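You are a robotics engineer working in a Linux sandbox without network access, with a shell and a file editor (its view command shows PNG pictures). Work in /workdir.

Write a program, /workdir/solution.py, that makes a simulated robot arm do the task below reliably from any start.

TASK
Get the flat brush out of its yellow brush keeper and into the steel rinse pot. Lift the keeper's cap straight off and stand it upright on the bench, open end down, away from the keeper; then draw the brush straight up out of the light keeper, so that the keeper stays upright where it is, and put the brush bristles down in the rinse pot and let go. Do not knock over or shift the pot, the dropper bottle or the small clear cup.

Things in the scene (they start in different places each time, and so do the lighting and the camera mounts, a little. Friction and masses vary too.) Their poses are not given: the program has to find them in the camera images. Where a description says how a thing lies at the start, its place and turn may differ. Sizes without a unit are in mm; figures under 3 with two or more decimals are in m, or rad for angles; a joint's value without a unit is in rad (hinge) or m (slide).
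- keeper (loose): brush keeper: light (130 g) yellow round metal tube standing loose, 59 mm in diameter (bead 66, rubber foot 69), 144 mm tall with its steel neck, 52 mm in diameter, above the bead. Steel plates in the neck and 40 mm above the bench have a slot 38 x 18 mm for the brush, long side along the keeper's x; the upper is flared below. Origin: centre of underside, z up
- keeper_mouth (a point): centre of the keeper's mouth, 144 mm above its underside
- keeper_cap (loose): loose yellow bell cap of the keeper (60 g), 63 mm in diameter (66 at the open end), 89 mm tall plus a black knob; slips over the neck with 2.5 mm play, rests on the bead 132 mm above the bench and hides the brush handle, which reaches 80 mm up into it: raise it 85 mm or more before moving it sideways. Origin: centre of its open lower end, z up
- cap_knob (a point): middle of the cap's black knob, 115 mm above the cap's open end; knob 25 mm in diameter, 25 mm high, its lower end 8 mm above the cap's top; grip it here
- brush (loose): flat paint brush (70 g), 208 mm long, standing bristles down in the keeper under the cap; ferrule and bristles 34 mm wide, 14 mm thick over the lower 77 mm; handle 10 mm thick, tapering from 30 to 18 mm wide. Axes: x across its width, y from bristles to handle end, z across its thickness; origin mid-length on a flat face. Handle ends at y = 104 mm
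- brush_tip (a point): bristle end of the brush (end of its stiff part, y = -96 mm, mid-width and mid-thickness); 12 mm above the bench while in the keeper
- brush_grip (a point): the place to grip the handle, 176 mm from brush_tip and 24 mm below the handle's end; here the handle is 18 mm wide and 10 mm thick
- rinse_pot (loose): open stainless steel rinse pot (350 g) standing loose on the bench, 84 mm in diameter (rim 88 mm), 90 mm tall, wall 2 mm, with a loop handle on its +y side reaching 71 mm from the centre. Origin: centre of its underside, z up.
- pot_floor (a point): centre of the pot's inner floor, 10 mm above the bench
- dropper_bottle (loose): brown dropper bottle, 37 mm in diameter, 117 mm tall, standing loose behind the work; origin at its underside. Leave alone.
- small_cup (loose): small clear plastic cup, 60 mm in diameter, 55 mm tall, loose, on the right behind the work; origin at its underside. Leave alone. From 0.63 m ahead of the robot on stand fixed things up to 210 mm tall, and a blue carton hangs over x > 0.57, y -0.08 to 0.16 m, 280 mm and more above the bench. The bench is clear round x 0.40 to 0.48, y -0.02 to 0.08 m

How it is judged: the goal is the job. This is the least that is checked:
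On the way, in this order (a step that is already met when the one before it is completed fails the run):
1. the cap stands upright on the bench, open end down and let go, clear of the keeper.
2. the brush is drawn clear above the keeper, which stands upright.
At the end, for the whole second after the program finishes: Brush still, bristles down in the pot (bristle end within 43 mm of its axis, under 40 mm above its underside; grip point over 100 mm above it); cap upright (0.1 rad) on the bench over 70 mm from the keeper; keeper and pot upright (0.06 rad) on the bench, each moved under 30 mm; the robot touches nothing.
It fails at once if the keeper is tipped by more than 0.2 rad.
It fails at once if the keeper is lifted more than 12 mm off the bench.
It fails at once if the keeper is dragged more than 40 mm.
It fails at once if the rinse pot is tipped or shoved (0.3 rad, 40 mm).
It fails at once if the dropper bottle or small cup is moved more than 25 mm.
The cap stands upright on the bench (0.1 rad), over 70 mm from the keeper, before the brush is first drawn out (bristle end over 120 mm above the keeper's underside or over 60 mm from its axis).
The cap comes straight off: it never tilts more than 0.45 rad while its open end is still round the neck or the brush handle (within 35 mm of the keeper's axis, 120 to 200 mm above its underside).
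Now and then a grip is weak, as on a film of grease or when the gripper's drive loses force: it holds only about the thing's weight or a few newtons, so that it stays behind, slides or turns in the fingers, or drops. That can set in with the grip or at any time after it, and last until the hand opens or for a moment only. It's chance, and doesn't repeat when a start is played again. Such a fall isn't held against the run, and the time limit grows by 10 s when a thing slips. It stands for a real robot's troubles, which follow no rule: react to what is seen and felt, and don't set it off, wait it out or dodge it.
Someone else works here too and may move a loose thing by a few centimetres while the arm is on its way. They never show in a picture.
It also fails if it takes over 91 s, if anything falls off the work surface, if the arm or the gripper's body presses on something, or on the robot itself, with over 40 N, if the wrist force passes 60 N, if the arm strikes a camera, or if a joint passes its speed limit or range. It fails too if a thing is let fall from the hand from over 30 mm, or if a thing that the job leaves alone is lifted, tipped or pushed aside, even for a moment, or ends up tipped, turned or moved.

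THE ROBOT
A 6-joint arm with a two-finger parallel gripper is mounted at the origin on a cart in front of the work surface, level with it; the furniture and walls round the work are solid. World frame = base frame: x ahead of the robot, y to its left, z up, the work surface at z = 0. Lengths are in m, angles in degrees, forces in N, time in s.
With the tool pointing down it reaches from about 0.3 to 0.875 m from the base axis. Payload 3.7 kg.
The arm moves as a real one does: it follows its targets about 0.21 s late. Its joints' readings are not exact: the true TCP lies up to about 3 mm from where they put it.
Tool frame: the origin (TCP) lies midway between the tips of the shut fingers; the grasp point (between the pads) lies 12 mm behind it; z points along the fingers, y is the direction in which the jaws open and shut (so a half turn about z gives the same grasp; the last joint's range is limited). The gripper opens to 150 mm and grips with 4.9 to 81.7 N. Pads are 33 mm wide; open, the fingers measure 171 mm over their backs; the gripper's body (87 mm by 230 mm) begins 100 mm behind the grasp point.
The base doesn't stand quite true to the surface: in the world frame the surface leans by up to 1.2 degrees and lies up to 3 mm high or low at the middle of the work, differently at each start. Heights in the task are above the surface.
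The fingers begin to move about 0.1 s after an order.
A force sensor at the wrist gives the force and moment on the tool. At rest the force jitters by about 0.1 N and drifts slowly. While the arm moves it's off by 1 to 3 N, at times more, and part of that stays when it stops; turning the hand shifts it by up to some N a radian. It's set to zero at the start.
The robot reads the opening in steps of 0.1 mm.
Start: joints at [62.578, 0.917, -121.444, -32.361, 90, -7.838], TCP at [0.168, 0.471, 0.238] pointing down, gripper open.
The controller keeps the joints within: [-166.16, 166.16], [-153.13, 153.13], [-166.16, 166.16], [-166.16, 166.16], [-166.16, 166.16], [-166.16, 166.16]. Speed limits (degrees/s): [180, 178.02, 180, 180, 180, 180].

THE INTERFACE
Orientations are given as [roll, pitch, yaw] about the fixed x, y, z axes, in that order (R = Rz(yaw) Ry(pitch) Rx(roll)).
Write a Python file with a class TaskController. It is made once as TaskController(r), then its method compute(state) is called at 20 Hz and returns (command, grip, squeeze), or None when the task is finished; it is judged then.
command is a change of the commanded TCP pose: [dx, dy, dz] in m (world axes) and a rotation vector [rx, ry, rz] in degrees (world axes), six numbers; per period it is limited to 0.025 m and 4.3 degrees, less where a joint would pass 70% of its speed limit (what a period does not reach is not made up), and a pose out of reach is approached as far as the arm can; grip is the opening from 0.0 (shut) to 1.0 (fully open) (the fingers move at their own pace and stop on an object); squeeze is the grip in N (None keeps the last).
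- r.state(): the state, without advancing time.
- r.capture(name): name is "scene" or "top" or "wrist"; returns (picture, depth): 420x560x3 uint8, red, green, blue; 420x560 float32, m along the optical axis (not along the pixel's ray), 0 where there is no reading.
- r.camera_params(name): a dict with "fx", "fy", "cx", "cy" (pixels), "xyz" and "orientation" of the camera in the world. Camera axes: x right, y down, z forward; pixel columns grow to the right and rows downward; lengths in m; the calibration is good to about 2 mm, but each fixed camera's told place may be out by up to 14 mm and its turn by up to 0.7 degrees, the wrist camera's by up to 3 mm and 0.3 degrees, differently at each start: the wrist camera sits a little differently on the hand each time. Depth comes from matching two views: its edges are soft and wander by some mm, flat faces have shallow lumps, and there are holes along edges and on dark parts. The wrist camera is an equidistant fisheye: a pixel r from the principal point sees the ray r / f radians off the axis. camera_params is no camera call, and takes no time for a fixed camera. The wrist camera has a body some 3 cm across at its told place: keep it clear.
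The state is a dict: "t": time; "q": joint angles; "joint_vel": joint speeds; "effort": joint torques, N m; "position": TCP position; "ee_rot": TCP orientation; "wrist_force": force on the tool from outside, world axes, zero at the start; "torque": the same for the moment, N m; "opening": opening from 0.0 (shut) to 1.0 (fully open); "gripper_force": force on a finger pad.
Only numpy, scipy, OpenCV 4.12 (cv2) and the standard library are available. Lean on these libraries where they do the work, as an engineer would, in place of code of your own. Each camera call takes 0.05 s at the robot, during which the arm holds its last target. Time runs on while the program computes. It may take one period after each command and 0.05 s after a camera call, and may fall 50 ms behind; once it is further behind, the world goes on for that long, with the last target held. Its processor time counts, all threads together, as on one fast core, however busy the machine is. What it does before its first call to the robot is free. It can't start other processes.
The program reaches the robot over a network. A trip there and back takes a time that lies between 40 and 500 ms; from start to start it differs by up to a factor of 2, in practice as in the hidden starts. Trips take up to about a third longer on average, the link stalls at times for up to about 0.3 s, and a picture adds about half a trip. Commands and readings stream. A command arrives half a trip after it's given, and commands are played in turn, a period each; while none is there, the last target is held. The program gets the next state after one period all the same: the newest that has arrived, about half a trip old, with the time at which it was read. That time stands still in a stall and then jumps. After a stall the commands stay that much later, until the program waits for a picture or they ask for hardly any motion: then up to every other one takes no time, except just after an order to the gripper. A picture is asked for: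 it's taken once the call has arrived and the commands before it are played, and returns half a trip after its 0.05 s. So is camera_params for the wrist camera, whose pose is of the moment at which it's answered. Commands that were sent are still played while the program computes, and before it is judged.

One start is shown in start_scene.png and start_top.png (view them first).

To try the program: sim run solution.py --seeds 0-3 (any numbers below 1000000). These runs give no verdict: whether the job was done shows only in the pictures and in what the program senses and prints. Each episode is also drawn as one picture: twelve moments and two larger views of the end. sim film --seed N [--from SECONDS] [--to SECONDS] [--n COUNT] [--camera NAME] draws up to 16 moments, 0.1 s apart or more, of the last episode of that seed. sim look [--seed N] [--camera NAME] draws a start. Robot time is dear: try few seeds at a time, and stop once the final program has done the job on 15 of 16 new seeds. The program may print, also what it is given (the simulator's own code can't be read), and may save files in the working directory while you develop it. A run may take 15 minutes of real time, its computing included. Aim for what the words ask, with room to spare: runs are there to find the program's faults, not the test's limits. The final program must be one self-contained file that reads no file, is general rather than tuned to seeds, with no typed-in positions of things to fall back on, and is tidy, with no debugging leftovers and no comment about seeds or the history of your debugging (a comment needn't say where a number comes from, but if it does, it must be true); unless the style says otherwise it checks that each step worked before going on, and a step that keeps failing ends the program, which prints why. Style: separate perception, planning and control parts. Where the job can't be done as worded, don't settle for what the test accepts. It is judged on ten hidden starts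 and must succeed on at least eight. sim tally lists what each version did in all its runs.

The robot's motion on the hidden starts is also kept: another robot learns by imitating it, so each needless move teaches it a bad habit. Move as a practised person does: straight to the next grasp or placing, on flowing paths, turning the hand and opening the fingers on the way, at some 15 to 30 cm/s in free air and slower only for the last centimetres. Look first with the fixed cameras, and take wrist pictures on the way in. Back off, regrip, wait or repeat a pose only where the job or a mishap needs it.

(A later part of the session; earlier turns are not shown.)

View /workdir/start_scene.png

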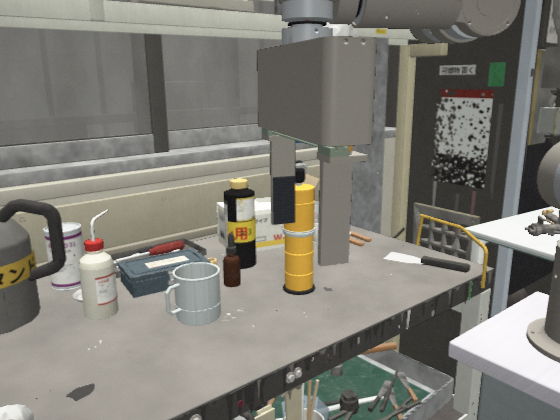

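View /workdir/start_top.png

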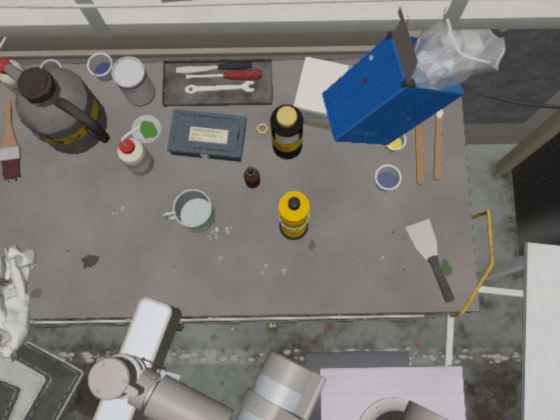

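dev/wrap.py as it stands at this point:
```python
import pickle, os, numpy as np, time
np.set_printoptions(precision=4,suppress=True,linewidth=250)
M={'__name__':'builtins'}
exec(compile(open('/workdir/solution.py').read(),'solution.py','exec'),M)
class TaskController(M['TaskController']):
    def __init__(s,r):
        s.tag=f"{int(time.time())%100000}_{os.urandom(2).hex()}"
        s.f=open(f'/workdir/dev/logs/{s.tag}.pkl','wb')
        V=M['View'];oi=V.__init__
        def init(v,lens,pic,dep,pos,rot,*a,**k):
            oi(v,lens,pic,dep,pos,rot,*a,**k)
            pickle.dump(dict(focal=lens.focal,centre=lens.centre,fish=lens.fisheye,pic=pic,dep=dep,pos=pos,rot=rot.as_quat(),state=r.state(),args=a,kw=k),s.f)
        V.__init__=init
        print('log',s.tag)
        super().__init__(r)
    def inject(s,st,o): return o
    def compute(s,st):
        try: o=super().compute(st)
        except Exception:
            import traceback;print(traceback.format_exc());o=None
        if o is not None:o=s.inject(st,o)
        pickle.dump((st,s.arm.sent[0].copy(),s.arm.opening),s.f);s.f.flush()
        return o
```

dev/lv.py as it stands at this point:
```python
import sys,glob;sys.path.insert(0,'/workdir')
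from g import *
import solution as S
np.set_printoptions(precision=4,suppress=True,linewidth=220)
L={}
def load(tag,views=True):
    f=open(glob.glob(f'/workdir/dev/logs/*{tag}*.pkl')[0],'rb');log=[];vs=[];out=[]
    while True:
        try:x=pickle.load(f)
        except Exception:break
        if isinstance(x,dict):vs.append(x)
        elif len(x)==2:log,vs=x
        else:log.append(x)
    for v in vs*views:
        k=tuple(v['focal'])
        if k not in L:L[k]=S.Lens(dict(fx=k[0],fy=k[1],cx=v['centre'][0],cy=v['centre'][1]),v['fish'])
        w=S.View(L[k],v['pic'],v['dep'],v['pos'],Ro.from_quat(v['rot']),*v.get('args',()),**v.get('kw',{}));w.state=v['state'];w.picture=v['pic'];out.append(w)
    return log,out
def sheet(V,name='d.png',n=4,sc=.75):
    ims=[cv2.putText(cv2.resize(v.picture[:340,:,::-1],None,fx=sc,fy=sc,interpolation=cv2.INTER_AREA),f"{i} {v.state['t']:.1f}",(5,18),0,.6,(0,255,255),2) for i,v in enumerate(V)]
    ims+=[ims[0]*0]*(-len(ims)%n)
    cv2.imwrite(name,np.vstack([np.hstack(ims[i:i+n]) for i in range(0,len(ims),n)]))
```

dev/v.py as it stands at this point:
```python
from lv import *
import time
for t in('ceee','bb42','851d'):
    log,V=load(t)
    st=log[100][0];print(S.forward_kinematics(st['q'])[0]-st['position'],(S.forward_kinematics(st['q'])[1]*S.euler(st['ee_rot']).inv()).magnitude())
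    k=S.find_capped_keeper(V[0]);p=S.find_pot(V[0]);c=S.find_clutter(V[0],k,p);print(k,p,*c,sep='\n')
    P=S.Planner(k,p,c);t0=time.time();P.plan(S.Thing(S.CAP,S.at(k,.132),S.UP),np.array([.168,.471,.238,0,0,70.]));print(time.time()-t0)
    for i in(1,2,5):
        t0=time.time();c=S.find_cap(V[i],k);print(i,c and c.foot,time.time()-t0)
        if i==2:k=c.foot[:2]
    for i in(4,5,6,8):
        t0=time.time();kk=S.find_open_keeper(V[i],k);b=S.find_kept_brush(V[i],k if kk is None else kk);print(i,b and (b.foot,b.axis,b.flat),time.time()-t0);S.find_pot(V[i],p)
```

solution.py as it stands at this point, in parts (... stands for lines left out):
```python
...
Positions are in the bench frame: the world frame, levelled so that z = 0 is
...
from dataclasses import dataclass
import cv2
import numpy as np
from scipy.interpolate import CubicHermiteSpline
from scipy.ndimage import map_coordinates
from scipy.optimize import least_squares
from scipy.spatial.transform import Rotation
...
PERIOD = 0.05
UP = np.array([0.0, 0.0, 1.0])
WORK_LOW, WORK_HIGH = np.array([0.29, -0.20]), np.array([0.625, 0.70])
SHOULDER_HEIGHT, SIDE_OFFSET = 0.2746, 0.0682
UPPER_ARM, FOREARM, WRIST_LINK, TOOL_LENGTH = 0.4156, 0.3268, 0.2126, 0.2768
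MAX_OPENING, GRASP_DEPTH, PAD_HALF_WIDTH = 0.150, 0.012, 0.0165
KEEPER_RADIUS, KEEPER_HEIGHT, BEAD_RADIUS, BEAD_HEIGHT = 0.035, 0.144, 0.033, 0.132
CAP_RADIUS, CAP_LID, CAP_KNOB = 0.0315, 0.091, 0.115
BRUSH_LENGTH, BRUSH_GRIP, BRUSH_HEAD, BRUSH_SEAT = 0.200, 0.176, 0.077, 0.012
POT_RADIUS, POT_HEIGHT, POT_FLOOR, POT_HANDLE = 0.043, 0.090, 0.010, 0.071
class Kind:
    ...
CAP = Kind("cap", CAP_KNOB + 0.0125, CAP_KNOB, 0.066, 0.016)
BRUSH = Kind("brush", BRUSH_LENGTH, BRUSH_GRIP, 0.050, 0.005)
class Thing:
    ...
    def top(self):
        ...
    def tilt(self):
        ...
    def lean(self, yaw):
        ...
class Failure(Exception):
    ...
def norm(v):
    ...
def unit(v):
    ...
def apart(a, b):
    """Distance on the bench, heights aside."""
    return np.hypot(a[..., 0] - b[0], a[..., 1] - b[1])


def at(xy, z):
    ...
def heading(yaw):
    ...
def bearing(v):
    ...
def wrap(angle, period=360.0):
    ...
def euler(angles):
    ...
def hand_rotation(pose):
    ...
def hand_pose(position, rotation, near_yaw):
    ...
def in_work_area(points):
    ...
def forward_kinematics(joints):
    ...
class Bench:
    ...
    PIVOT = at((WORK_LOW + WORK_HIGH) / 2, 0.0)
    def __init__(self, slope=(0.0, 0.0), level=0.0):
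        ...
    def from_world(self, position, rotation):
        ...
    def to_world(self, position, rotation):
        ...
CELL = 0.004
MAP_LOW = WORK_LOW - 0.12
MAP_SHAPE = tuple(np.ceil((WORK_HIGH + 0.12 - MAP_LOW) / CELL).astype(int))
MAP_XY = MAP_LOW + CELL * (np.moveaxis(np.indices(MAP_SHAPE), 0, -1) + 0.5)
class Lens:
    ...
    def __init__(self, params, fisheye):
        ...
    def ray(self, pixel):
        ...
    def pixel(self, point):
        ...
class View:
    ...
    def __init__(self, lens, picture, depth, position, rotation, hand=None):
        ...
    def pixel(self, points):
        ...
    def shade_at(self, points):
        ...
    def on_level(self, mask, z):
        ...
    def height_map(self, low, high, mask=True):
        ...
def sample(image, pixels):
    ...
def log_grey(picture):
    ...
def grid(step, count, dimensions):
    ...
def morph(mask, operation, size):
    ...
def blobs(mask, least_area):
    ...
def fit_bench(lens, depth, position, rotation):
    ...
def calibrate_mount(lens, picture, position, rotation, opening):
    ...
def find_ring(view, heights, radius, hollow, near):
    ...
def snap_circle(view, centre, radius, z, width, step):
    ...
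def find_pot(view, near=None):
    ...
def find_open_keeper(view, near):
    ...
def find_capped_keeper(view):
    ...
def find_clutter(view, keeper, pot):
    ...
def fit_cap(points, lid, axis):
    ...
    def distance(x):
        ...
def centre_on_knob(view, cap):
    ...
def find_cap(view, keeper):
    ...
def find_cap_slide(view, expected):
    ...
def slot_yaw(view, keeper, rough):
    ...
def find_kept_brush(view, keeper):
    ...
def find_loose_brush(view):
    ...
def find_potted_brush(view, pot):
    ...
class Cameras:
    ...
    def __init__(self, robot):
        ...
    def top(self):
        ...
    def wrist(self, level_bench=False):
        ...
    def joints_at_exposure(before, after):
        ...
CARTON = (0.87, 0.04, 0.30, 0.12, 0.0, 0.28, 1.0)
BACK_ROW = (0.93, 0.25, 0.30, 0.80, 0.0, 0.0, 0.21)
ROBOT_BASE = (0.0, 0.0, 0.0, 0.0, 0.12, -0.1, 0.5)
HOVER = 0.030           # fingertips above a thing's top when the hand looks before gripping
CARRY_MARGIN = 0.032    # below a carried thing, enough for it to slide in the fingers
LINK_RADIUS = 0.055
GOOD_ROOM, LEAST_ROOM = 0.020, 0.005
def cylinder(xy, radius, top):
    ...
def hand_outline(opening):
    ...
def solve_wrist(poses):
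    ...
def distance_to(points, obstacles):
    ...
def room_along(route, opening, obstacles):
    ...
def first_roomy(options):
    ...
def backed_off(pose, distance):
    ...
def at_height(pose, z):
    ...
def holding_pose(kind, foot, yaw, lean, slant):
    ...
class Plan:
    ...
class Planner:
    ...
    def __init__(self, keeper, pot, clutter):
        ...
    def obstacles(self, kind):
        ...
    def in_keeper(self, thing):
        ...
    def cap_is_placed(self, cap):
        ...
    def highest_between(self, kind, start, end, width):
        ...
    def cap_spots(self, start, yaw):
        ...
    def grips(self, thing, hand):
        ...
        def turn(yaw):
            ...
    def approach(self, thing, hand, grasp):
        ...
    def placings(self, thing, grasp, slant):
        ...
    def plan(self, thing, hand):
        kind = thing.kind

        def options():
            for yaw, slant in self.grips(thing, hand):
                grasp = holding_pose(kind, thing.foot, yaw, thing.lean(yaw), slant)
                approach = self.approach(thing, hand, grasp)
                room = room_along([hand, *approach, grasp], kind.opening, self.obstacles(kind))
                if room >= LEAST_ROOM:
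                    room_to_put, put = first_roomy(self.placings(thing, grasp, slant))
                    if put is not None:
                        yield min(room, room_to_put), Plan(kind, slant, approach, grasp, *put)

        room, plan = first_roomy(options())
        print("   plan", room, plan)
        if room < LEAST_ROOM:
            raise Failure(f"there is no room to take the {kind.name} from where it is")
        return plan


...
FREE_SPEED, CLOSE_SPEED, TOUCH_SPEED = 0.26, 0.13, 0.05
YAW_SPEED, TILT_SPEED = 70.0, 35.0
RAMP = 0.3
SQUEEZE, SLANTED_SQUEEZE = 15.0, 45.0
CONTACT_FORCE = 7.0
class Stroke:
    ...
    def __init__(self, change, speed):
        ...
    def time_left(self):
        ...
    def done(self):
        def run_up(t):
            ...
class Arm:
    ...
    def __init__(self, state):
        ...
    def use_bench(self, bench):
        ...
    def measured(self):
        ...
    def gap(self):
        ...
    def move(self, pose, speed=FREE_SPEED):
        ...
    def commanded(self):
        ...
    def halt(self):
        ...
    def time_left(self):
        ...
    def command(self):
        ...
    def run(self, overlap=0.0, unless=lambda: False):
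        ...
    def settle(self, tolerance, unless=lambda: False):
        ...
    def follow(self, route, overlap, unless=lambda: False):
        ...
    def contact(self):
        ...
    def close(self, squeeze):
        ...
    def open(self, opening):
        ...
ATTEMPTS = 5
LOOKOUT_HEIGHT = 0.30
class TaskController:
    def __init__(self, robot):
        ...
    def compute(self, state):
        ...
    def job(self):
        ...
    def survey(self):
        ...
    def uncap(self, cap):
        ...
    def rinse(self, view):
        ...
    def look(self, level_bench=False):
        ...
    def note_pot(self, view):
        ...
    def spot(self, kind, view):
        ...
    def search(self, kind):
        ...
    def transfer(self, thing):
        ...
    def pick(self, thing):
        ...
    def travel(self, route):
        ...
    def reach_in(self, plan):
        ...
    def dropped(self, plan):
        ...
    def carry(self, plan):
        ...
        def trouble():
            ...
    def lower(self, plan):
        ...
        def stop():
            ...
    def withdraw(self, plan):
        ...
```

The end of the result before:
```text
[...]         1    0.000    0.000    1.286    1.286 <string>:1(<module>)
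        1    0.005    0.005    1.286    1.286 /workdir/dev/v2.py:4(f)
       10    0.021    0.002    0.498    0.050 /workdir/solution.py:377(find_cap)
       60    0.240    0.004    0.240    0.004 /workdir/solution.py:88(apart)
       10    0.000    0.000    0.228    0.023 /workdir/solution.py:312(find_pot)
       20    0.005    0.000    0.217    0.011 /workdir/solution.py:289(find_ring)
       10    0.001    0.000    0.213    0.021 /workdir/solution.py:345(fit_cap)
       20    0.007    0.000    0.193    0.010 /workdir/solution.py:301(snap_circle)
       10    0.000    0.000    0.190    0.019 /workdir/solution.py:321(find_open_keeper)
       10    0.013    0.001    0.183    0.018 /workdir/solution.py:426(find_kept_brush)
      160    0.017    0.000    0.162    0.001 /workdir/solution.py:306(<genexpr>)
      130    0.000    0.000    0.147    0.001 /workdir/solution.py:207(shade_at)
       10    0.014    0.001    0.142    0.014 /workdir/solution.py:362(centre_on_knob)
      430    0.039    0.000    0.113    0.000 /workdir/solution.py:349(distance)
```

```bash
cd /workdir; python3 - <<'E'
s=open('solution.py').read()
s=s.replace("return np.hypot(a[..., 0] - b[0], a[..., 1] - b[1])","return np.sqrt((a[..., 0] - float(b[0])) ** 2 + (a[..., 1] - float(b[1])) ** 2)")
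s=s.replace('''print("   plan", room, plan)''','''print("   plan", round(room, 3), plan and (plan.slant, len(plan.approach), plan.grasp, plan.lift[2], plan.place))''')
open('solution.py','w').write(s)
E
sim run dev/wrap.py --seeds 0-3
```

```text
seed 0: ran (17.6 s)
  peaks (forces smoothed over 0.04 s; joint_speed as a share of its limit): {'wrist_N': 2.07, 'joint_speed': 0.31}
  printed:
    log 18093_f3bf
       pot [0.4833 0.466 ] 0.76584595 0.55054307
       plan 0.031 (0.0, 3, array([0.4664, 0.2297, 0.235 , 0.    , 0.    , 0.    ]), np.float64(0.34700000000000003), array([0.38 , 0.098, 0.104, 0.   , 0.   , 0.   ]))
    look 2.3917 [ 0.4382  0.2561  0.3046 -0.6123 -0.2926  6.5055]
       cap [0.4709 0.2254 0.1327] [-0.0121 -0.0195  0.9997] 0.953416149068323
       pot [0.4747 0.4667] 0.75498736 1.002926
       plan 0.032 (0.0, 1, array([0.4704, 0.226 , 0.2355, 0.    , 0.    , 0.    ]), np.float64(0.34700000000000003), array([0.364, 0.338, 0.104, 0.   , 0.   , 0.   ]))
    look 3.3417 [ 0.4699  0.2265  0.242  -0.0944  0.0813  0.0051]
       cap [0.4692 0.2263 0.1329] [ 0.001  -0.0042  1.    ] 0.9802631578947368
       pot [0.474  0.4673] 0.7051164 1.0401117
       plan 0.032 (0.0, 3, array([0.4699, 0.2264, 0.2356, 0.    , 0.    , 0.    ]), np.float64(0.34700000000000003), array([0.364, 0.338, 0.104, 0.   , 0.   , 0.   ]))
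       gap 0.024592 3.8417
    look 6.3083 [ 0.3652  0.3399  0.1945  0.0916 -0.1699  0.0286]
       slide -0.0007349750853043457
    look 8.425 [ 0.365   0.3401  0.2185  0.0343 -0.1615  0.0491]
       cap [0.3643 0.3385 0.0005] [-0.0068  0.0033  1.    ] 0.9506578947368421
       keeper [0.4717 0.2253] 0.9005063 1.4209961
       handle [0.4703 0.2283 0.2118] 259
       yaw 140.07173874855582 0.8653874111121524
       plan 0.026 (0.0, 3, array([  0.4697,   0.2266,   0.1758,   0.    ,  -0.9882, -39.0629]), np.float64(0.33999999999999997), array([  0.474 ,   0.4673,   0.176 ,   0.    ,   0.    , -39.0629]))
    look 9.4333 [  0.4444   0.2543   0.2564  -0.0138  -0.882  -29.7748]
       keeper [0.4717 0.2253] 0.97999996 1.5649238
       handle [0.4718 0.2255 0.2122] 249
       yaw 135.59503365524407 3.0999774836719496
       pot [0.4773 0.466 ] 0.7232159 1.0330327
       plan 0.027 (0.0, 1, array([  0.4716,   0.2253,   0.1762,   0.    ,  -0.0019, -41.305 ]), np.float64(0.33999999999999997), array([  0.4773,   0.466 ,   0.176 ,   0.    ,   0.    , -41.305 ]))
    look 10.5167 [  0.4713   0.2255   0.1822  -0.1805  -0.0191 -41.3004]
       keeper [0.47   0.2277] 0.8910126 1.2978299
       handle [0.4712 0.226  0.2122] 413
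       yaw 137.2586387573025 2.165727240011961
       pot [0.472 0.466] 0.28724748 0.20329143
       plan 0.024 (0.0, 3, array([  0.4713,   0.2267,   0.1762,   0.    ,   0.6803, -40.5756]), np.float64(0.33999999999999997), array([  0.4773,   0.466 ,   0.176 ,   0.    ,   0.    , -40.5756]))
       gap 0.00986 11.0167
    look 13.5167 [  0.4784   0.4498   0.3337   0.3325  -0.1372 -40.5111]
       pot [0.4767 0.466 ] 0.6231802 0.77153987
    look 15.9417 [  0.4772   0.4674   0.2279  -0.0096  -0.0955 -40.5738]
       keeper [0.471  0.2227] 0.9773418 1.1173927
       potted [0.4846 0.4585 0.0917] [0.4772 0.4662 0.2105] 0.01087375392622453
    look 16.25 [  0.4765   0.467    0.2551  -0.0099  -0.0989 -40.5407]
       keeper [0.4713 0.223 ] 0.9768354 1.2579616
       potted [0.4874 0.4582 0.0941] [0.4785 0.4655 0.2109] 0.013247348972174862
       potted [0.4874 0.4582 0.0941] [0.4785 0.4655 0.2109] 0.013247348972174862
    Done: the cap stands on the bench and the brush is in the pot.
seed 1: ran (19.66 s)
  peaks (forces smoothed over 0.04 s; joint_speed as a share of its limit): {'wrist_N': 2.26, 'joint_speed': 0.49}
  printed:
    log 18093_4258
       pot [0.3953 0.2987] 0.67915845 0.38790777
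       plan 0.02 (0.0, 3, array([0.4351, 0.4766, 0.235 , 0.    , 0.    , 0.    ]), np.float64(0.34700000000000003), array([0.396, 0.626, 0.104, 0.   , 0.   , 0.   ]))
    look 1.8417 [ 0.3918  0.4755  0.3041  0.1906 -1.24   10.0435]
       cap [0.4459 0.4649 0.1321] [0.0032 0.0133 0.9999] 0.9352750809061489
       pot [0.4053 0.2787] 0.68638563 0.76433474
       plan 0.027 (0.0, 1, array([0.4468, 0.4657, 0.2348, 0.    , 0.    , 0.    ]), np.float64(0.34700000000000003), array([0.364, 0.594, 0.104, 0.   , 0.   , 0.   ]))
    look 2.7833 [ 0.4464  0.4659  0.2417 -0.1541  0.0725 -0.0039]
       cap [0.4479 0.4654 0.1321] [-0.0009  0.0096  1.    ] 0.9715189873417721
       pot [0.406  0.2787] 0.6376043 0.81822526
       plan 0.027 (0.0, 3, array([0.4472, 0.4659, 0.2347, 0.    , 0.    , 0.    ]), np.float64(0.34700000000000003), array([0.364, 0.594, 0.104, 0.   , 0.   , 0.   ]))
       gap 0.024592 3.2833
    Lost or missed the cap. 3.8833
    look 4.3583 [ 0.4477  0.4665  0.3045  0.0733 -0.1412  0.0087]
       cap [0.4453 0.467  0.1325] [ 0.031  -0.0012  0.9995] 0.9513677811550152
    The cap is not standing clear of the keeper: taking it again.
       plan 0.027 (0.0, 1, array([0.4474, 0.4666, 0.2348, 0.    , 0.    , 0.    ]), np.float64(0.34700000000000003), array([0.364, 0.594, 0.104, 0.   , 0.   , 0.   ]))
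    look 4.6917 [ 0.4477  0.4664  0.3056 -0.0366 -0.015   0.0048]
       cap [0.447  0.4669 0.1323] [ 0.0145 -0.0017  0.9999] 0.95625
       pot [0.4067 0.2793] 0.63120884 0.74892855
       plan 0.027 (0.0, 1, array([0.4478, 0.4669, 0.2347, 0.    , 0.    , 0.    ]), np.float64(0.34700000000000003), array([0.364, 0.594, 0.104, 0.   , 0.   , 0.   ]))
    look 5.625 [ 0.4473  0.4662  0.2416 -0.0696  0.0255 -0.015 ]
       cap [0.4469 0.4657 0.1322] [ 0.0107 -0.0015  0.9999] 0.9435736677115988
       pot [0.406  0.2787] 0.6206934 0.829777
       plan 0.026 (0.0, 3, array([0.4465, 0.4667, 0.2348, 0.    , 0.    , 0.    ]), np.float64(0.34700000000000003), array([0.364, 0.594, 0.104, 0.   , 0.   , 0.   ]))
       gap 0.024592 6.125
    look 8.6167 [ 0.364   0.5947  0.1921 -0.0938 -0.0049  0.0163]
       slide -0.0005932796516061878
    look 10.7083 [ 0.3638  0.5958  0.2182  0.0572 -0.1056  0.052 ]
       cap [0.3643 0.5944 0.0003] [ 0.006  -0.02    0.9998] 0.9269102990033222
       keeper [0.4497 0.4647] 0.91999996 1.2948247
       handle [0.45   0.4674 0.2108] 205
       yaw -137.96564156249522 0.046291892085065456
       plan 0.031 (0.0, 3, array([ 0.4511,  0.4655,  0.1748,  0.    ,  0.6873, 42.0807]), np.float64(0.33999999999999997), array([ 0.406 ,  0.2787,  0.176 ,  0.    ,  0.    , 42.0807]))
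    look 11.7583 [ 0.4365  0.4895  0.255   0.0073  0.5398 34.3905]
       keeper [0.4497 0.4637] 0.9073418 1.3888527
       handle [0.4508 0.4651 0.2115] 208
       yaw -141.50479292364275 3.639470810605644
       plan 0.031 (0.0, 1, array([ 0.4508,  0.4646,  0.1755,  0.    ,  0.5962, 42.1347]), np.float64(0.33999999999999997), array([ 0.406 ,  0.2787,  0.176 ,  0.    ,  0.    , 42.1347]))
    look 12.7917 [ 0.4503  0.4644  0.1809  0.0065  0.7253 42.1465]
       keeper [0.447 0.465] 0.8541772 1.224131
       handle [0.4495 0.4665 0.2118] 393
       yaw -143.8337890172939 6.223021652791942
       plan 0.032 (0.0, 3, array([ 0.4486,  0.4666,  0.1758,  0.    ,  0.9585, 42.3892]), np.float64(0.33999999999999997), array([ 0.406 ,  0.2787,  0.176 ,  0.    ,  0.    , 42.3892]))
       gap 0.00986 13.2917
    look 15.65 [ 0.4091  0.291   0.3323 -0.0389 -0.2308 42.3171]
       pot [0.4013 0.2713] 0.55138344 0.54298997
    look 18.0417 [ 0.4022  0.2719  0.2254  0.0016 -0.0118 42.3722]
       keeper [0.4473 0.4663] 1.0 1.4204104
       potted [0.4108 0.2807 0.0941] [0.4011 0.2723 0.2103] 0.013270543452888356
    look 18.3167 [ 0.4018  0.2718  0.2538 -0.0332 -0.1275 42.3802]
       keeper [0.447 0.466] 0.97999996 1.4296731
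       potted [0.4114 0.2782 0.0869] [0.402  0.2723 0.2102] 0.012188589976505461
       potted [0.4114 0.2782 0.0869] [0.402  0.2723 0.2102] 0.012188589976505461
    Done: the cap stands on the bench and the brush is in the pot.
seed 2: ran (20.68 s)
  peaks (forces smoothed over 0.04 s; joint_speed as a share of its limit): {'wrist_N': 2.73, 'joint_speed': 0.3}
  printed:
    log 18093_2838
       pot [0.534  0.4207] 0.7691919 0.5371065
       plan 0.032 (0.0, 3, array([0.486, 0.232, 0.235, 0.   , 0.   , 0.   ]), np.float64(0.34700000000000003), array([0.364, 0.322, 0.104, 0.   , 0.   , 0.   ]))
    look 2.375 [ 0.4591  0.2562  0.3045 -0.3625 -0.0297  6.2166]
       cap [0.4873 0.2242 0.1312] [-0.0151  0.0102  0.9998] 0.9522292993630573
       pot [0.5273 0.4127] 0.72373736 0.7471912
       plan 0.031 (0.0, 1, array([0.488 , 0.2246, 0.2338, 0.    , 0.    , 0.    ]), np.float64(0.34700000000000003), array([0.38 , 0.114, 0.104, 0.   , 0.   , 0.   ]))
    look 3.3083 [ 0.4874  0.225   0.2412 -0.0571  0.0128 -0.0053]
       cap [0.4844 0.2263 0.1313] [ 0.0134 -0.0087  0.9999] 0.9903846153846154
       pot [0.524  0.4147] 0.72467613 0.7952988
       plan 0.031 (0.0, 3, array([0.4861, 0.2264, 0.2339, 0.    , 0.    , 0.    ]), np.float64(0.34700000000000003), array([0.38 , 0.338, 0.104, 0.   , 0.   , 0.   ]))
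       gap 0.024592 3.8167
    Lost or missed the cap. 4.4167
    look 4.9167 [ 0.4867  0.2274  0.3046  0.0346 -0.2242  0.0112]
       cap [0.4827 0.2275 0.1317] [ 0.0205 -0.0176  0.9996] 0.9451612903225807
    The cap is not standing clear of the keeper: taking it again.
       plan 0.031 (0.0, 1, array([0.4834, 0.2306, 0.234 , 0.    , 0.    , 0.    ]), np.float64(0.34700000000000003), array([0.364, 0.322, 0.104, 0.   , 0.   , 0.   ]))
    look 5.2667 [ 0.4872  0.2275  0.3056 -0.0289 -0.0316  0.009 ]
       cap [0.4842 0.2267 0.1314] [0.0151 0.0019 0.9999] 0.967948717948718
       pot [0.5253 0.4147] 0.78011364 0.75013757
       plan 0.031 (0.0, 1, array([0.4861, 0.2269, 0.234 , 0.    , 0.    , 0.    ]), np.float64(0.34700000000000003), array([0.38 , 0.338, 0.104, 0.   , 0.   , 0.   ]))
    look 6.2083 [ 0.485   0.2274  0.2416 -0.02   -0.0514  0.0276]
       cap [0.4838 0.2268 0.1312] [-0.0017 -0.0001  1.    ] 0.977491961414791
       pot [0.5233 0.4147] 0.7567194 0.77809405
       plan 0.031 (0.0, 3, array([0.4849, 0.227 , 0.2339, 0.    , 0.    , 0.    ]), np.float64(0.34700000000000003), array([0.38 , 0.338, 0.104, 0.   , 0.   , 0.   ]))
       gap 0.024592 6.7
    look 9.1917 [ 0.3807  0.3396  0.1929  0.0246 -0.0765  0.0458]
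       slide -0.00017793991117728836
    look 11.425 [ 0.3815  0.3394  0.2174  0.013  -0.1412 -0.0467]
       cap [ 0.3791  0.3371 -0.    ] [-0.0136  0.0141  0.9998] 0.9384164222873901
       keeper [0.4863 0.226 ] 0.88 1.4012433
       handle [0.4855 0.2281 0.2104] 252
       yaw 154.0916474649527 1.6407725026986668
       plan 0.03 (0.0, 3, array([  0.485 ,   0.2263,   0.1745,   0.    ,  -0.5585, -24.2676]), np.float64(0.33999999999999997), array([  0.5233,   0.4147,   0.176 ,   0.    ,   0.    , -24.2676]))
    look 12.425 [  0.4606   0.2531   0.2558  -0.002   -0.5579 -18.6217]
       keeper [0.4877 0.224 ] 0.98999995 1.3866012
       handle [0.4879 0.2244 0.2106] 240
       yaw 150.8357727075558 2.0463283514041564
       pot [0.5273 0.412 ] 0.7743961 0.7819587
       plan 0.026 (0.0, 1, array([  0.4876,   0.2239,   0.1746,   0.    ,   0.0025, -27.1179]), np.float64(0.33999999999999997), array([  0.5273,   0.412 ,   0.176 ,   0.    ,   0.    , -27.1179]))
    look 13.475 [  0.4871   0.2243   0.1809  -0.154    0.0514 -27.0861]
       keeper [0.485 0.227] 0.8741772 1.3633959
       handle [0.4871 0.2265 0.2107] 415
       yaw 161.12406047676262 -7.645438040239185
       pot [0.5233 0.4147] 0.71351284 0.8661911
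       plan 0.026 (0.0, 3, array([  0.4864,   0.2262,   0.1747,   0.    ,   0.6957, -26.5214]), np.float64(0.33999999999999997), array([  0.5233,   0.4147,   0.176 ,   0.    ,   0.    , -26.5214]))
       gap 0.009976 13.975
    look 16.275 [  0.5213   0.3984   0.3317   0.2908  -0.2185 -26.4447]
       pot [0.524  0.4167] 0.6159997 0.46180853
    look 18.8833 [  0.5247   0.4177   0.225   -0.0313  -0.0745 -26.5222]
       keeper [0.4847 0.2247] 0.98999995 1.2829415
       potted [0.532  0.4128 0.0911] [0.5256 0.4167 0.2094] 0.008869710112807107
    look 19.3417 [  0.524    0.4174   0.2544  -0.0277  -0.0813 -26.5084]
       keeper [0.486  0.2257] 0.97999996 1.3617518
       potted [0.534  0.4123 0.0906] [0.5261 0.4171 0.2091] 0.01091654740070486
       potted [0.534  0.4123 0.0906] [0.5261 0.4171 0.2091] 0.01091654740070486
    Done: the cap stands on the bench and the brush is in the pot.
seed 3: ran (17.96 s, 0.05 s of it while the program computed)
  peaks (forces smoothed over 0.04 s; joint_speed as a share of its limit): {'wrist_N': 2.14, 'joint_speed': 0.23}
  printed:
    log 18093_e83c
       pot [0.452  0.2407] 0.6546717 0.41826382
       plan 0.032 (0.0, 3, array([0.4885, 0.3823, 0.235 , 0.    , 0.    , 0.    ]), np.float64(0.34700000000000003), array([0.364, 0.466, 0.104, 0.   , 0.   , 0.   ]))
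    look 2.2833 [ 0.4599  0.394   0.3115 -0.0017  0.7922  7.6334]
       cap [0.4992 0.3944 0.1332] [-0.0091 -0.0138  0.9999] 0.9664634146341463
       pot [0.4513 0.2513] 0.6823781 0.8451386
       plan 0.033 (0.0, 1, array([0.4995, 0.3954, 0.236 , 0.    , 0.    , 0.    ]), np.float64(0.34700000000000003), array([0.364, 0.466, 0.104, 0.   , 0.   , 0.   ]))
    look 3.3833 [ 0.4997  0.3958  0.2421 -0.0994  0.03   -0.0076]
       cap [0.4999 0.3949 0.1332] [0.0011 0.0018 1.    ] 0.980327868852459
       pot [0.4513 0.2507] 0.31737208 0.7124188
       plan 0.021 (0.0, 3, array([0.5005, 0.3949, 0.2361, 0.    , 0.    , 0.    ]), np.float64(0.34700000000000003), array([0.428, 0.53 , 0.104, 0.   , 0.   , 0.   ]))
       gap 0.024592 3.9417
    look 6.4417 [ 0.4286  0.5314  0.1935 -0.0269 -0.0724  0.0194]
       slide -0.0006354409382434423
    look 8.7333 [ 0.4301  0.5307  0.2189  0.0387 -0.1618 -0.0386]
       cap [0.4284 0.5308 0.0009] [-0.0044  0.0111  0.9999] 0.9348534201954397
       keeper [0.5017 0.3927] 0.88367087 1.4364035
       handle [0.5015 0.396  0.2121] 247
       yaw 173.4356127344781 0.8891448415106709
       plan 0.032 (0.0, 3, array([ 0.5012,  0.3922,  0.1761,  0.    , -0.1741, -5.6752]), np.float64(0.33999999999999997), array([ 0.4513,  0.2507,  0.176 ,  0.    ,  0.    , -5.6752]))
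    look 9.7917 [ 0.4849  0.4253  0.2568 -0.0301 -0.3076 -4.3822]
       keeper [0.502 0.392] 0.90999997 1.528688
       handle [0.5031 0.3925 0.2129] 255
       yaw 169.6062903150473 4.592919851883863
       pot [0.4533 0.2473] 0.69768614 1.0575913
       plan 0.033 (0.0, 1, array([ 0.5028,  0.3918,  0.1769,  0.    ,  0.3496, -5.8008]), np.float64(0.33999999999999997), array([ 0.4533,  0.2473,  0.176 ,  0.    ,  0.    , -5.8008]))
    look 10.8833 [ 0.5024  0.3922  0.1825 -0.1202  0.3908 -5.7779]
       keeper [0.499  0.3953] 0.8520253 1.375803
       handle [0.5017 0.3952 0.2128] 414
       yaw 171.16534644276746 2.982628525189085
       pot [0.4513 0.2507] 0.5776104 0.91674984
       plan 0.033 (0.0, 3, array([ 0.5012,  0.3951,  0.1768,  0.    ,  0.9079, -5.852 ]), np.float64(0.33999999999999997), array([ 0.4513,  0.2507,  0.176 ,  0.    ,  0.    , -5.852 ]))
       gap 0.00986 11.4333
    look 13.6833 [ 0.46    0.2733  0.3332  0.0762 -0.3591 -5.8803]
       pot [0.452 0.256] 0.5263916 0.7831734
    look 16.25 [ 0.4531  0.2568  0.2258 -0.0295 -0.0701 -5.8503]
       keeper [0.4987 0.3973] 0.98999995 1.5854537
       potted [0.4641 0.2576 0.0932] [0.4528 0.2569 0.2112] 0.012186310099507902
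    look 16.6 [ 0.4522  0.2564  0.2548 -0.0292 -0.0822 -5.853 ]
       keeper [0.4983 0.397 ] 0.98999995 1.5936415
       potted [0.4638 0.2555 0.093 ] [0.4527 0.2576 0.2111] 0.01176411117504672
       potted [0.4638 0.2555 0.093 ] [0.4527 0.2576 0.2111] 0.01176411117504672
    Done: the cap stands on the bench and the brush is in the pot.
seed 0 drawn, picture: /workdir/pics/film_16_0.png
seed 1 drawn, picture: /workdir/pics/film_16_1.png
seed 2 drawn, picture: /workdir/pics/film_16_2.png
seed 3 drawn, picture: /workdir/pics/film_16_3.png
4 run
```

View /workdir/pics/film_16_1.png

```bash
cd /workdir/dev; cat >> lv.py <<'E'
def speedplot(tags,name='w.png',T=22):
    rows=[]
    for tag in tags:
        log,_=load(tag,False);t=np.array([l[0]['t'] for l in log]);P=np.array([l[0]['position'] for l in log]);k=np.r_[True,np.diff(t)>1e-6];t=t[k];P=P[k]
        v=np.linalg.norm(np.diff(P,axis=0),axis=1)/np.diff(t);im=np.full((260,1600,3),255,'u1');X=lambda t:t/T*1600
        for s in range(T):cv2.line(im,(int(X(s)),0),(int(X(s)),259),(225,)*3);cv2.putText(im,str(s),(int(X(s)),12),0,.4,(0,0,0))
        for s in(.1,.2,.3):cv2.line(im,(0,int(255-s*600)),(1600,int(255-s*600)),(225,)*3)
        L2=[l for l,kk in zip(log,k) if kk]
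        for tt,y,c in(((t[1:]+t[:-1])/2,v,(0,0,255)),(t,P[:,2],(255,0,0)),(t,[l[0]['opening']*.15 for l in L2],(0,160,0)),(t,[l[0]['gripper_force']/300 for l in L2],(0,0,0))):
            cv2.polylines(im,[np.int32(np.c_[X(tt),255-np.array(y)*600])],False,c,1,cv2.LINE_AA)
        rows.append(im)
    cv2.imwrite(name,np.vstack(rows))
E
python3 -c "
from lv import *
speedplot(['f3bf','4258','2838','e83c']);sheet(load('4258')[1][1:])
for l in load('4258',False)[0][40:62]:s=l[0];print(s['t'],s['position'],s['opening']*150,s['gripper_force'])"
```

View /workdir/dev/w.png

View /workdir/dev/d.png

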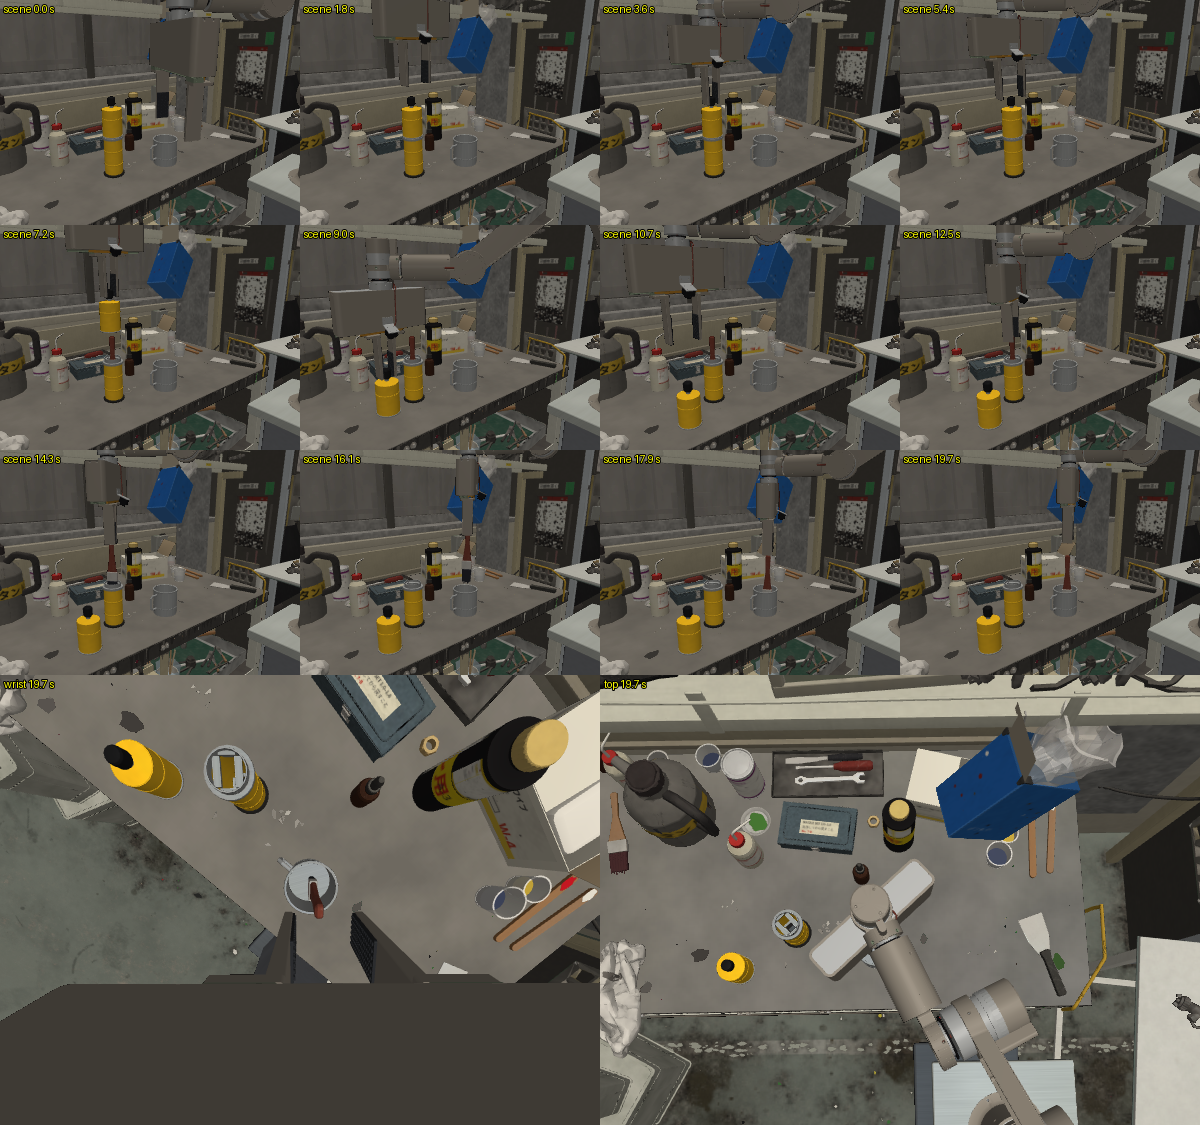

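```text
2.6 [0.4509 0.4671 0.25  ] 66.004 0.0
2.8333 [0.4509 0.467  0.2366] 66.004 0.0
2.875 [0.451  0.4671 0.2362] 66.004 0.0
2.9333 [0.4512 0.4672 0.236 ] 66.004 0.0
2.9833 [0.4512 0.4673 0.2359] 65.308 0.0
3.025 [0.4513 0.4672 0.2358] 61.132 0.0
3.0833 [0.4513 0.4672 0.2356] 52.432 0.0
3.125 [0.4514 0.4672 0.2354] 45.356 0.0
3.1833 [0.4514 0.4671 0.2352] 35.26400000000001 0.0
3.2333 [0.4514 0.467  0.235 ] 26.448 0.3744424134492874
3.2833 [0.4515 0.467  0.235 ] 24.592 14.991799145936966
3.325 [0.4515 0.467  0.2349] 24.592 14.99174103140831
3.3833 [0.4516 0.467  0.2349] 24.592 14.991909116506577
3.4333 [0.4515 0.467  0.2349] 24.823999999999998 6.954372301697731
3.4833 [0.4515 0.467  0.2348] 24.823999999999998 4.669397547841072
3.5333 [0.4515 0.467  0.2348] 24.823999999999998 4.445350617170334
3.5833 [0.4515 0.467  0.2348] 24.823999999999998 4.417891278862953
3.6333 [0.4511 0.4666 0.2349] 24.823999999999998 4.414711743593216
3.6833 [0.4507 0.4663 0.2364] 24.823999999999998 4.413687810301781
3.7333 [0.4507 0.4663 0.24  ] 24.823999999999998 4.413302689790726
3.7833 [0.4511 0.4665 0.2457] 24.708000000000002 4.4113739579916
3.8333 [0.4516 0.4668 0.2526] 24.476 4.367314651608467
```

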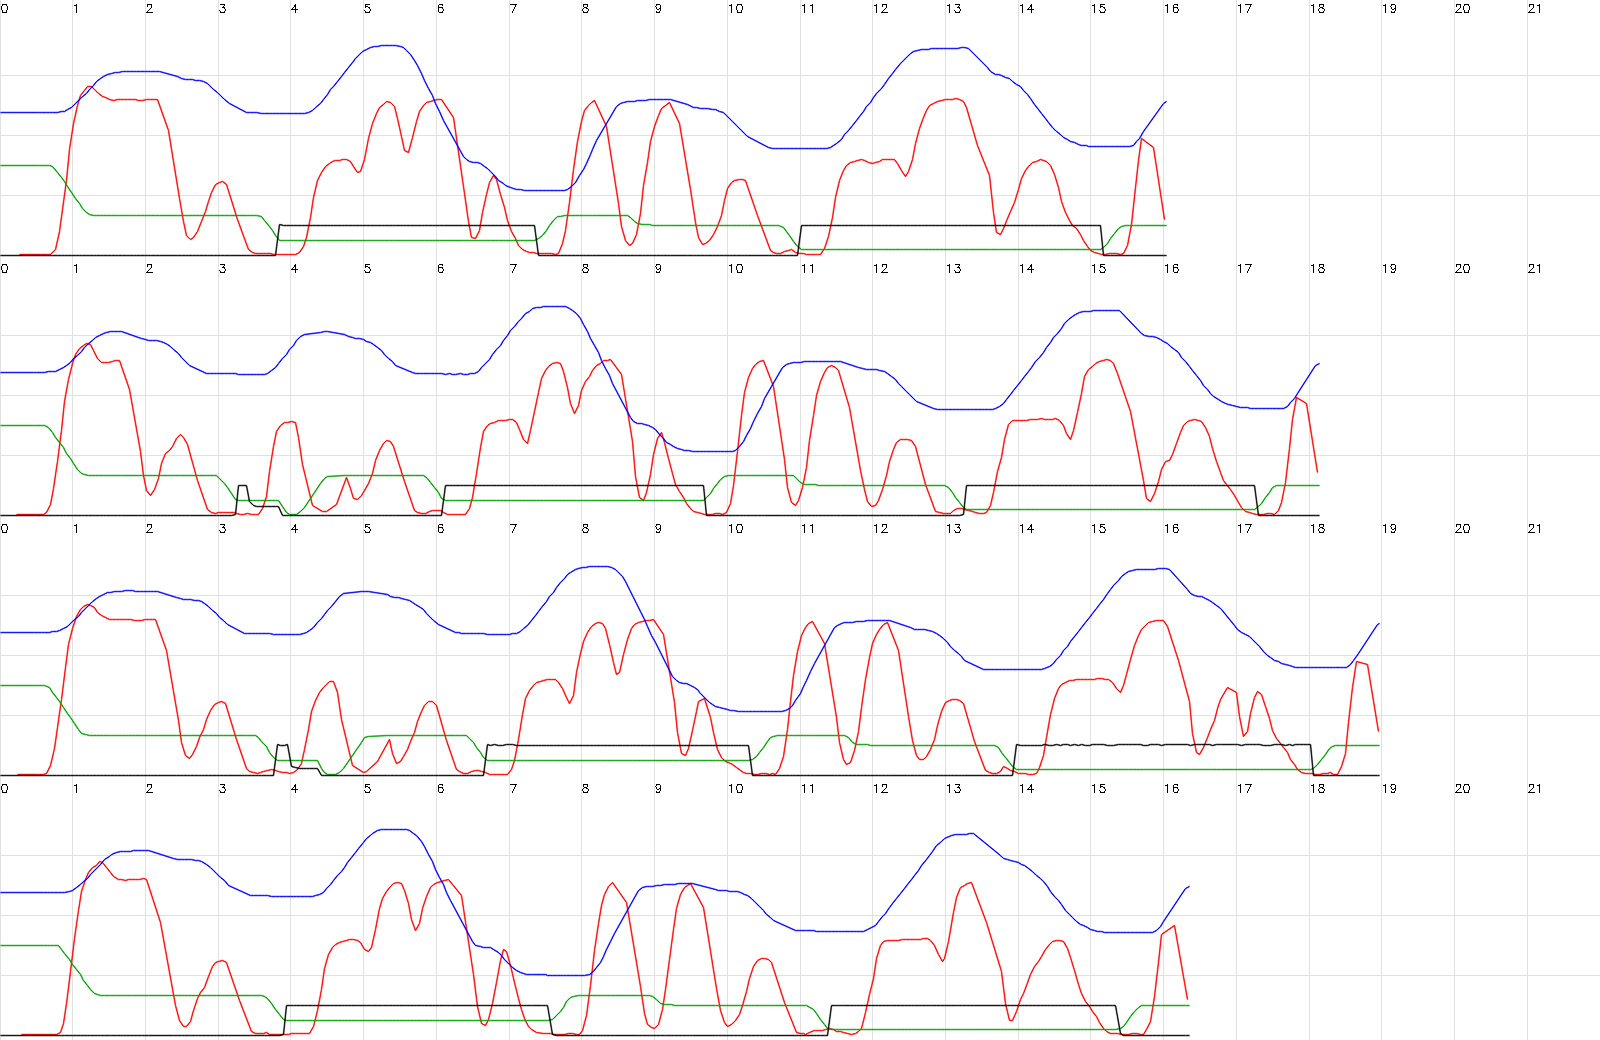

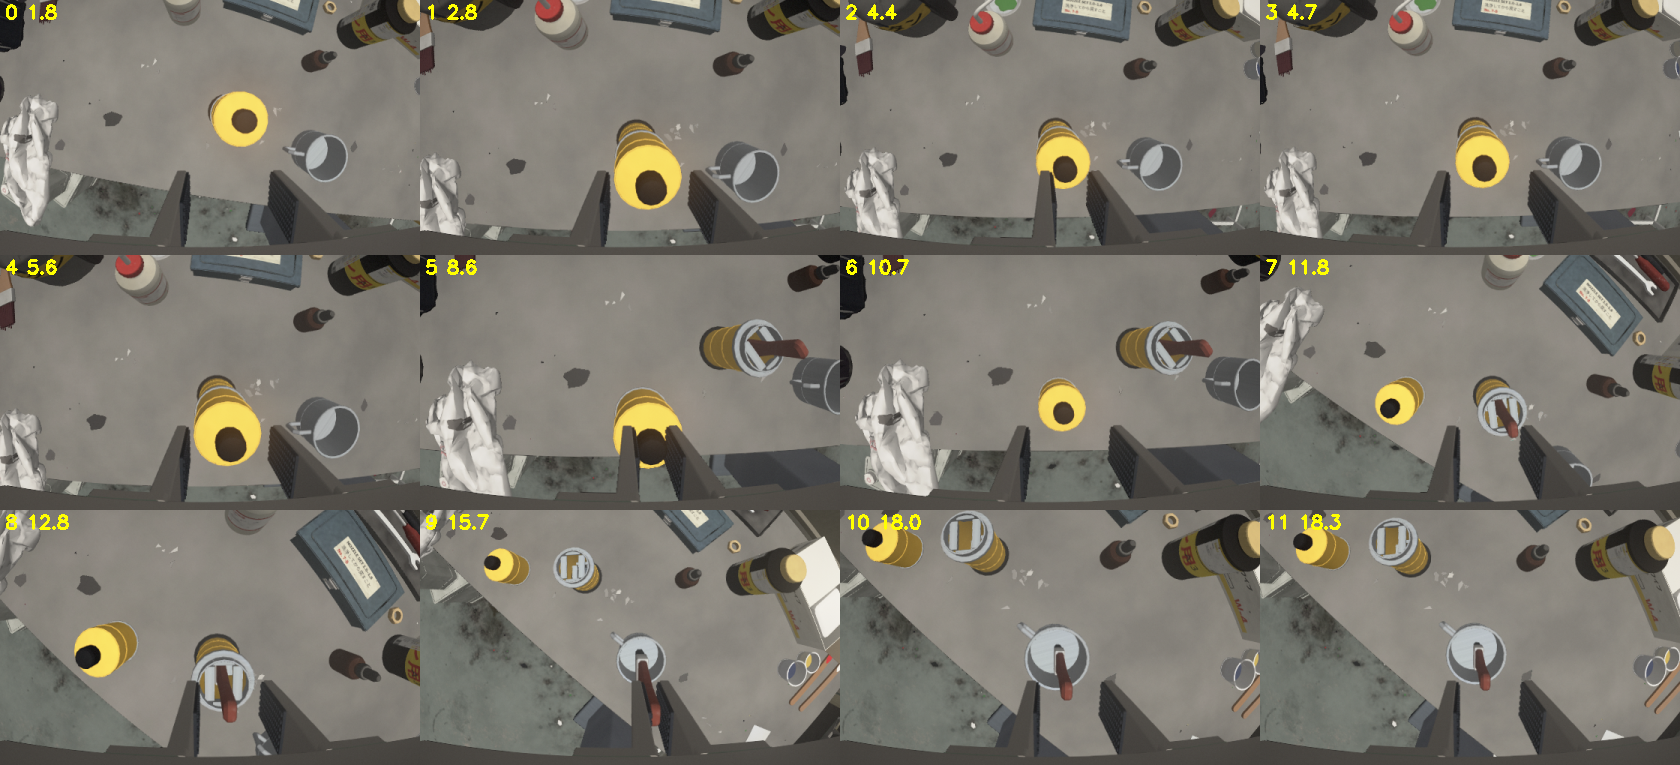

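```bash
cd /workdir/dev; cat > v.py <<'E'
from lv import *
sp=np.array([S.heading(a) for a in range(0,360,6)])
cases=[]
for t,idx,k in(('ceee',(5,6,8),(.4689,.2253)),('bb42',(6,8),(.4482,.465)),('851d',(6,8),(.5001,.3937)),('f3bf',(3,4,5,6,8,9),(.4699,.2264)),('4258',(6,7,8,9,11,12),(.4465,.4667)),('e83c',(3,4,5,6,8,9),(.5005,.3949))):
    V=load(t)[1];cases+=[(t,i,V[i],np.array(k)) for i in idx]
def fit(v,k,r,z,w=.0012):
    c=S.at(k,z)+np.c_[S.grid(.0005,12,2),np.zeros(625)]
    s=np.tanh(3*(v.shade_at(c[:,None]+(r-w)*sp)-v.shade_at(c[:,None]+(r+w)*sp))).mean(1);return c[s.argmax(),:2]-k,s.max()
for r in(.032,.0325,.033,.0335):
  for z in(.126,.129,.132):
    o=[fit(v,k,r,z) for t,i,v,k in cases];E=np.array([a for a,b in o]);print(r,z,np.mean([b for a,b in o]),E.mean(0)*1e3,E.std(0)*1e3)
for t,i,v,k in cases:
    e,s=fit(v,k,.033,.129);print(t,i,e*1e3,s)
E
python3 v.py
```

```text
0.032 0.126 0.49143302 [ 0.48 -0.82] [1.6092 2.0585]
0.032 0.129 0.5645109 [ 0.72 -0.7 ] [1.3934 1.5232]
0.032 0.132 0.61793894 [ 0.94 -0.3 ] [1.3366 1.1045]
0.0325 0.126 0.5955094 [ 0.44 -1.26] [1.6268 2.3922]
0.0325 0.129 0.6321207 [ 0.66 -0.9 ] [1.4263 1.6186]
0.0325 0.132 0.64100844 [ 0.86 -0.44] [1.3002 1.1253]
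0.033 0.126 0.63716626 [ 0.44 -1.46] [1.6451 2.5295]
0.033 0.129 0.6330436 [ 0.64 -1.04] [1.3529 1.7258]
0.033 0.132 0.60189754 [ 0.82 -0.58] [1.2156 1.1548]
0.0335 0.126 0.61596864 [ 0.34 -1.62] [1.5667 2.5584]
0.0335 0.129 0.5723088 [ 0.58 -1.18] [1.3242 1.8541]
0.0335 0.132 0.50416476 [ 0.74 -0.66] [1.2257 1.2706]
ceee 5 [1. 1.] 0.694308
ceee 6 [ 0. -1.] 0.7164057
ceee 8 [0.  0.5] 0.7096451
bb42 6 [ 0.  -0.5] 0.57429785
bb42 8 [-0.5  0.5] 0.5805551
851d 6 [ 0.  -0.5] 0.74472487
851d 8 [-0.5  1. ] 0.7340811
f3bf 3 [ 1.5 -2. ] 0.6755525
f3bf 4 [ 1.5 -1.5] 0.6954163
f3bf 5 [ 1.5 -1.5] 0.7999008
f3bf 6 [-0.5  0. ] 0.6198631
f3bf 8 [ 1.5 -2.5] 0.42638502
f3bf 9 [ 1.5 -3.5] 0.45034397
4258 6 [ 3. -3.] 0.55505455
4258 7 [ 3. -2.] 0.5636705
4258 8 [ 3.  -3.5] 0.5972426
4258 9 [ 1. -2.] 0.53882927
4258 11 [0.5 0. ] 0.59869653
4258 12 [ 0.5 -0.5] 0.6026519
e83c 3 [ 1.  -3.5] 0.59201986
e83c 4 [ 1.  -2.5] 0.63390785
e83c 5 [ 1.5 -3.5] 0.6825694
e83c 6 [-1.5  0. ] 0.5889855
e83c 8 [-2.   2.5] 0.72558653
e83c 9 [-2.  2.] 0.7253966
```

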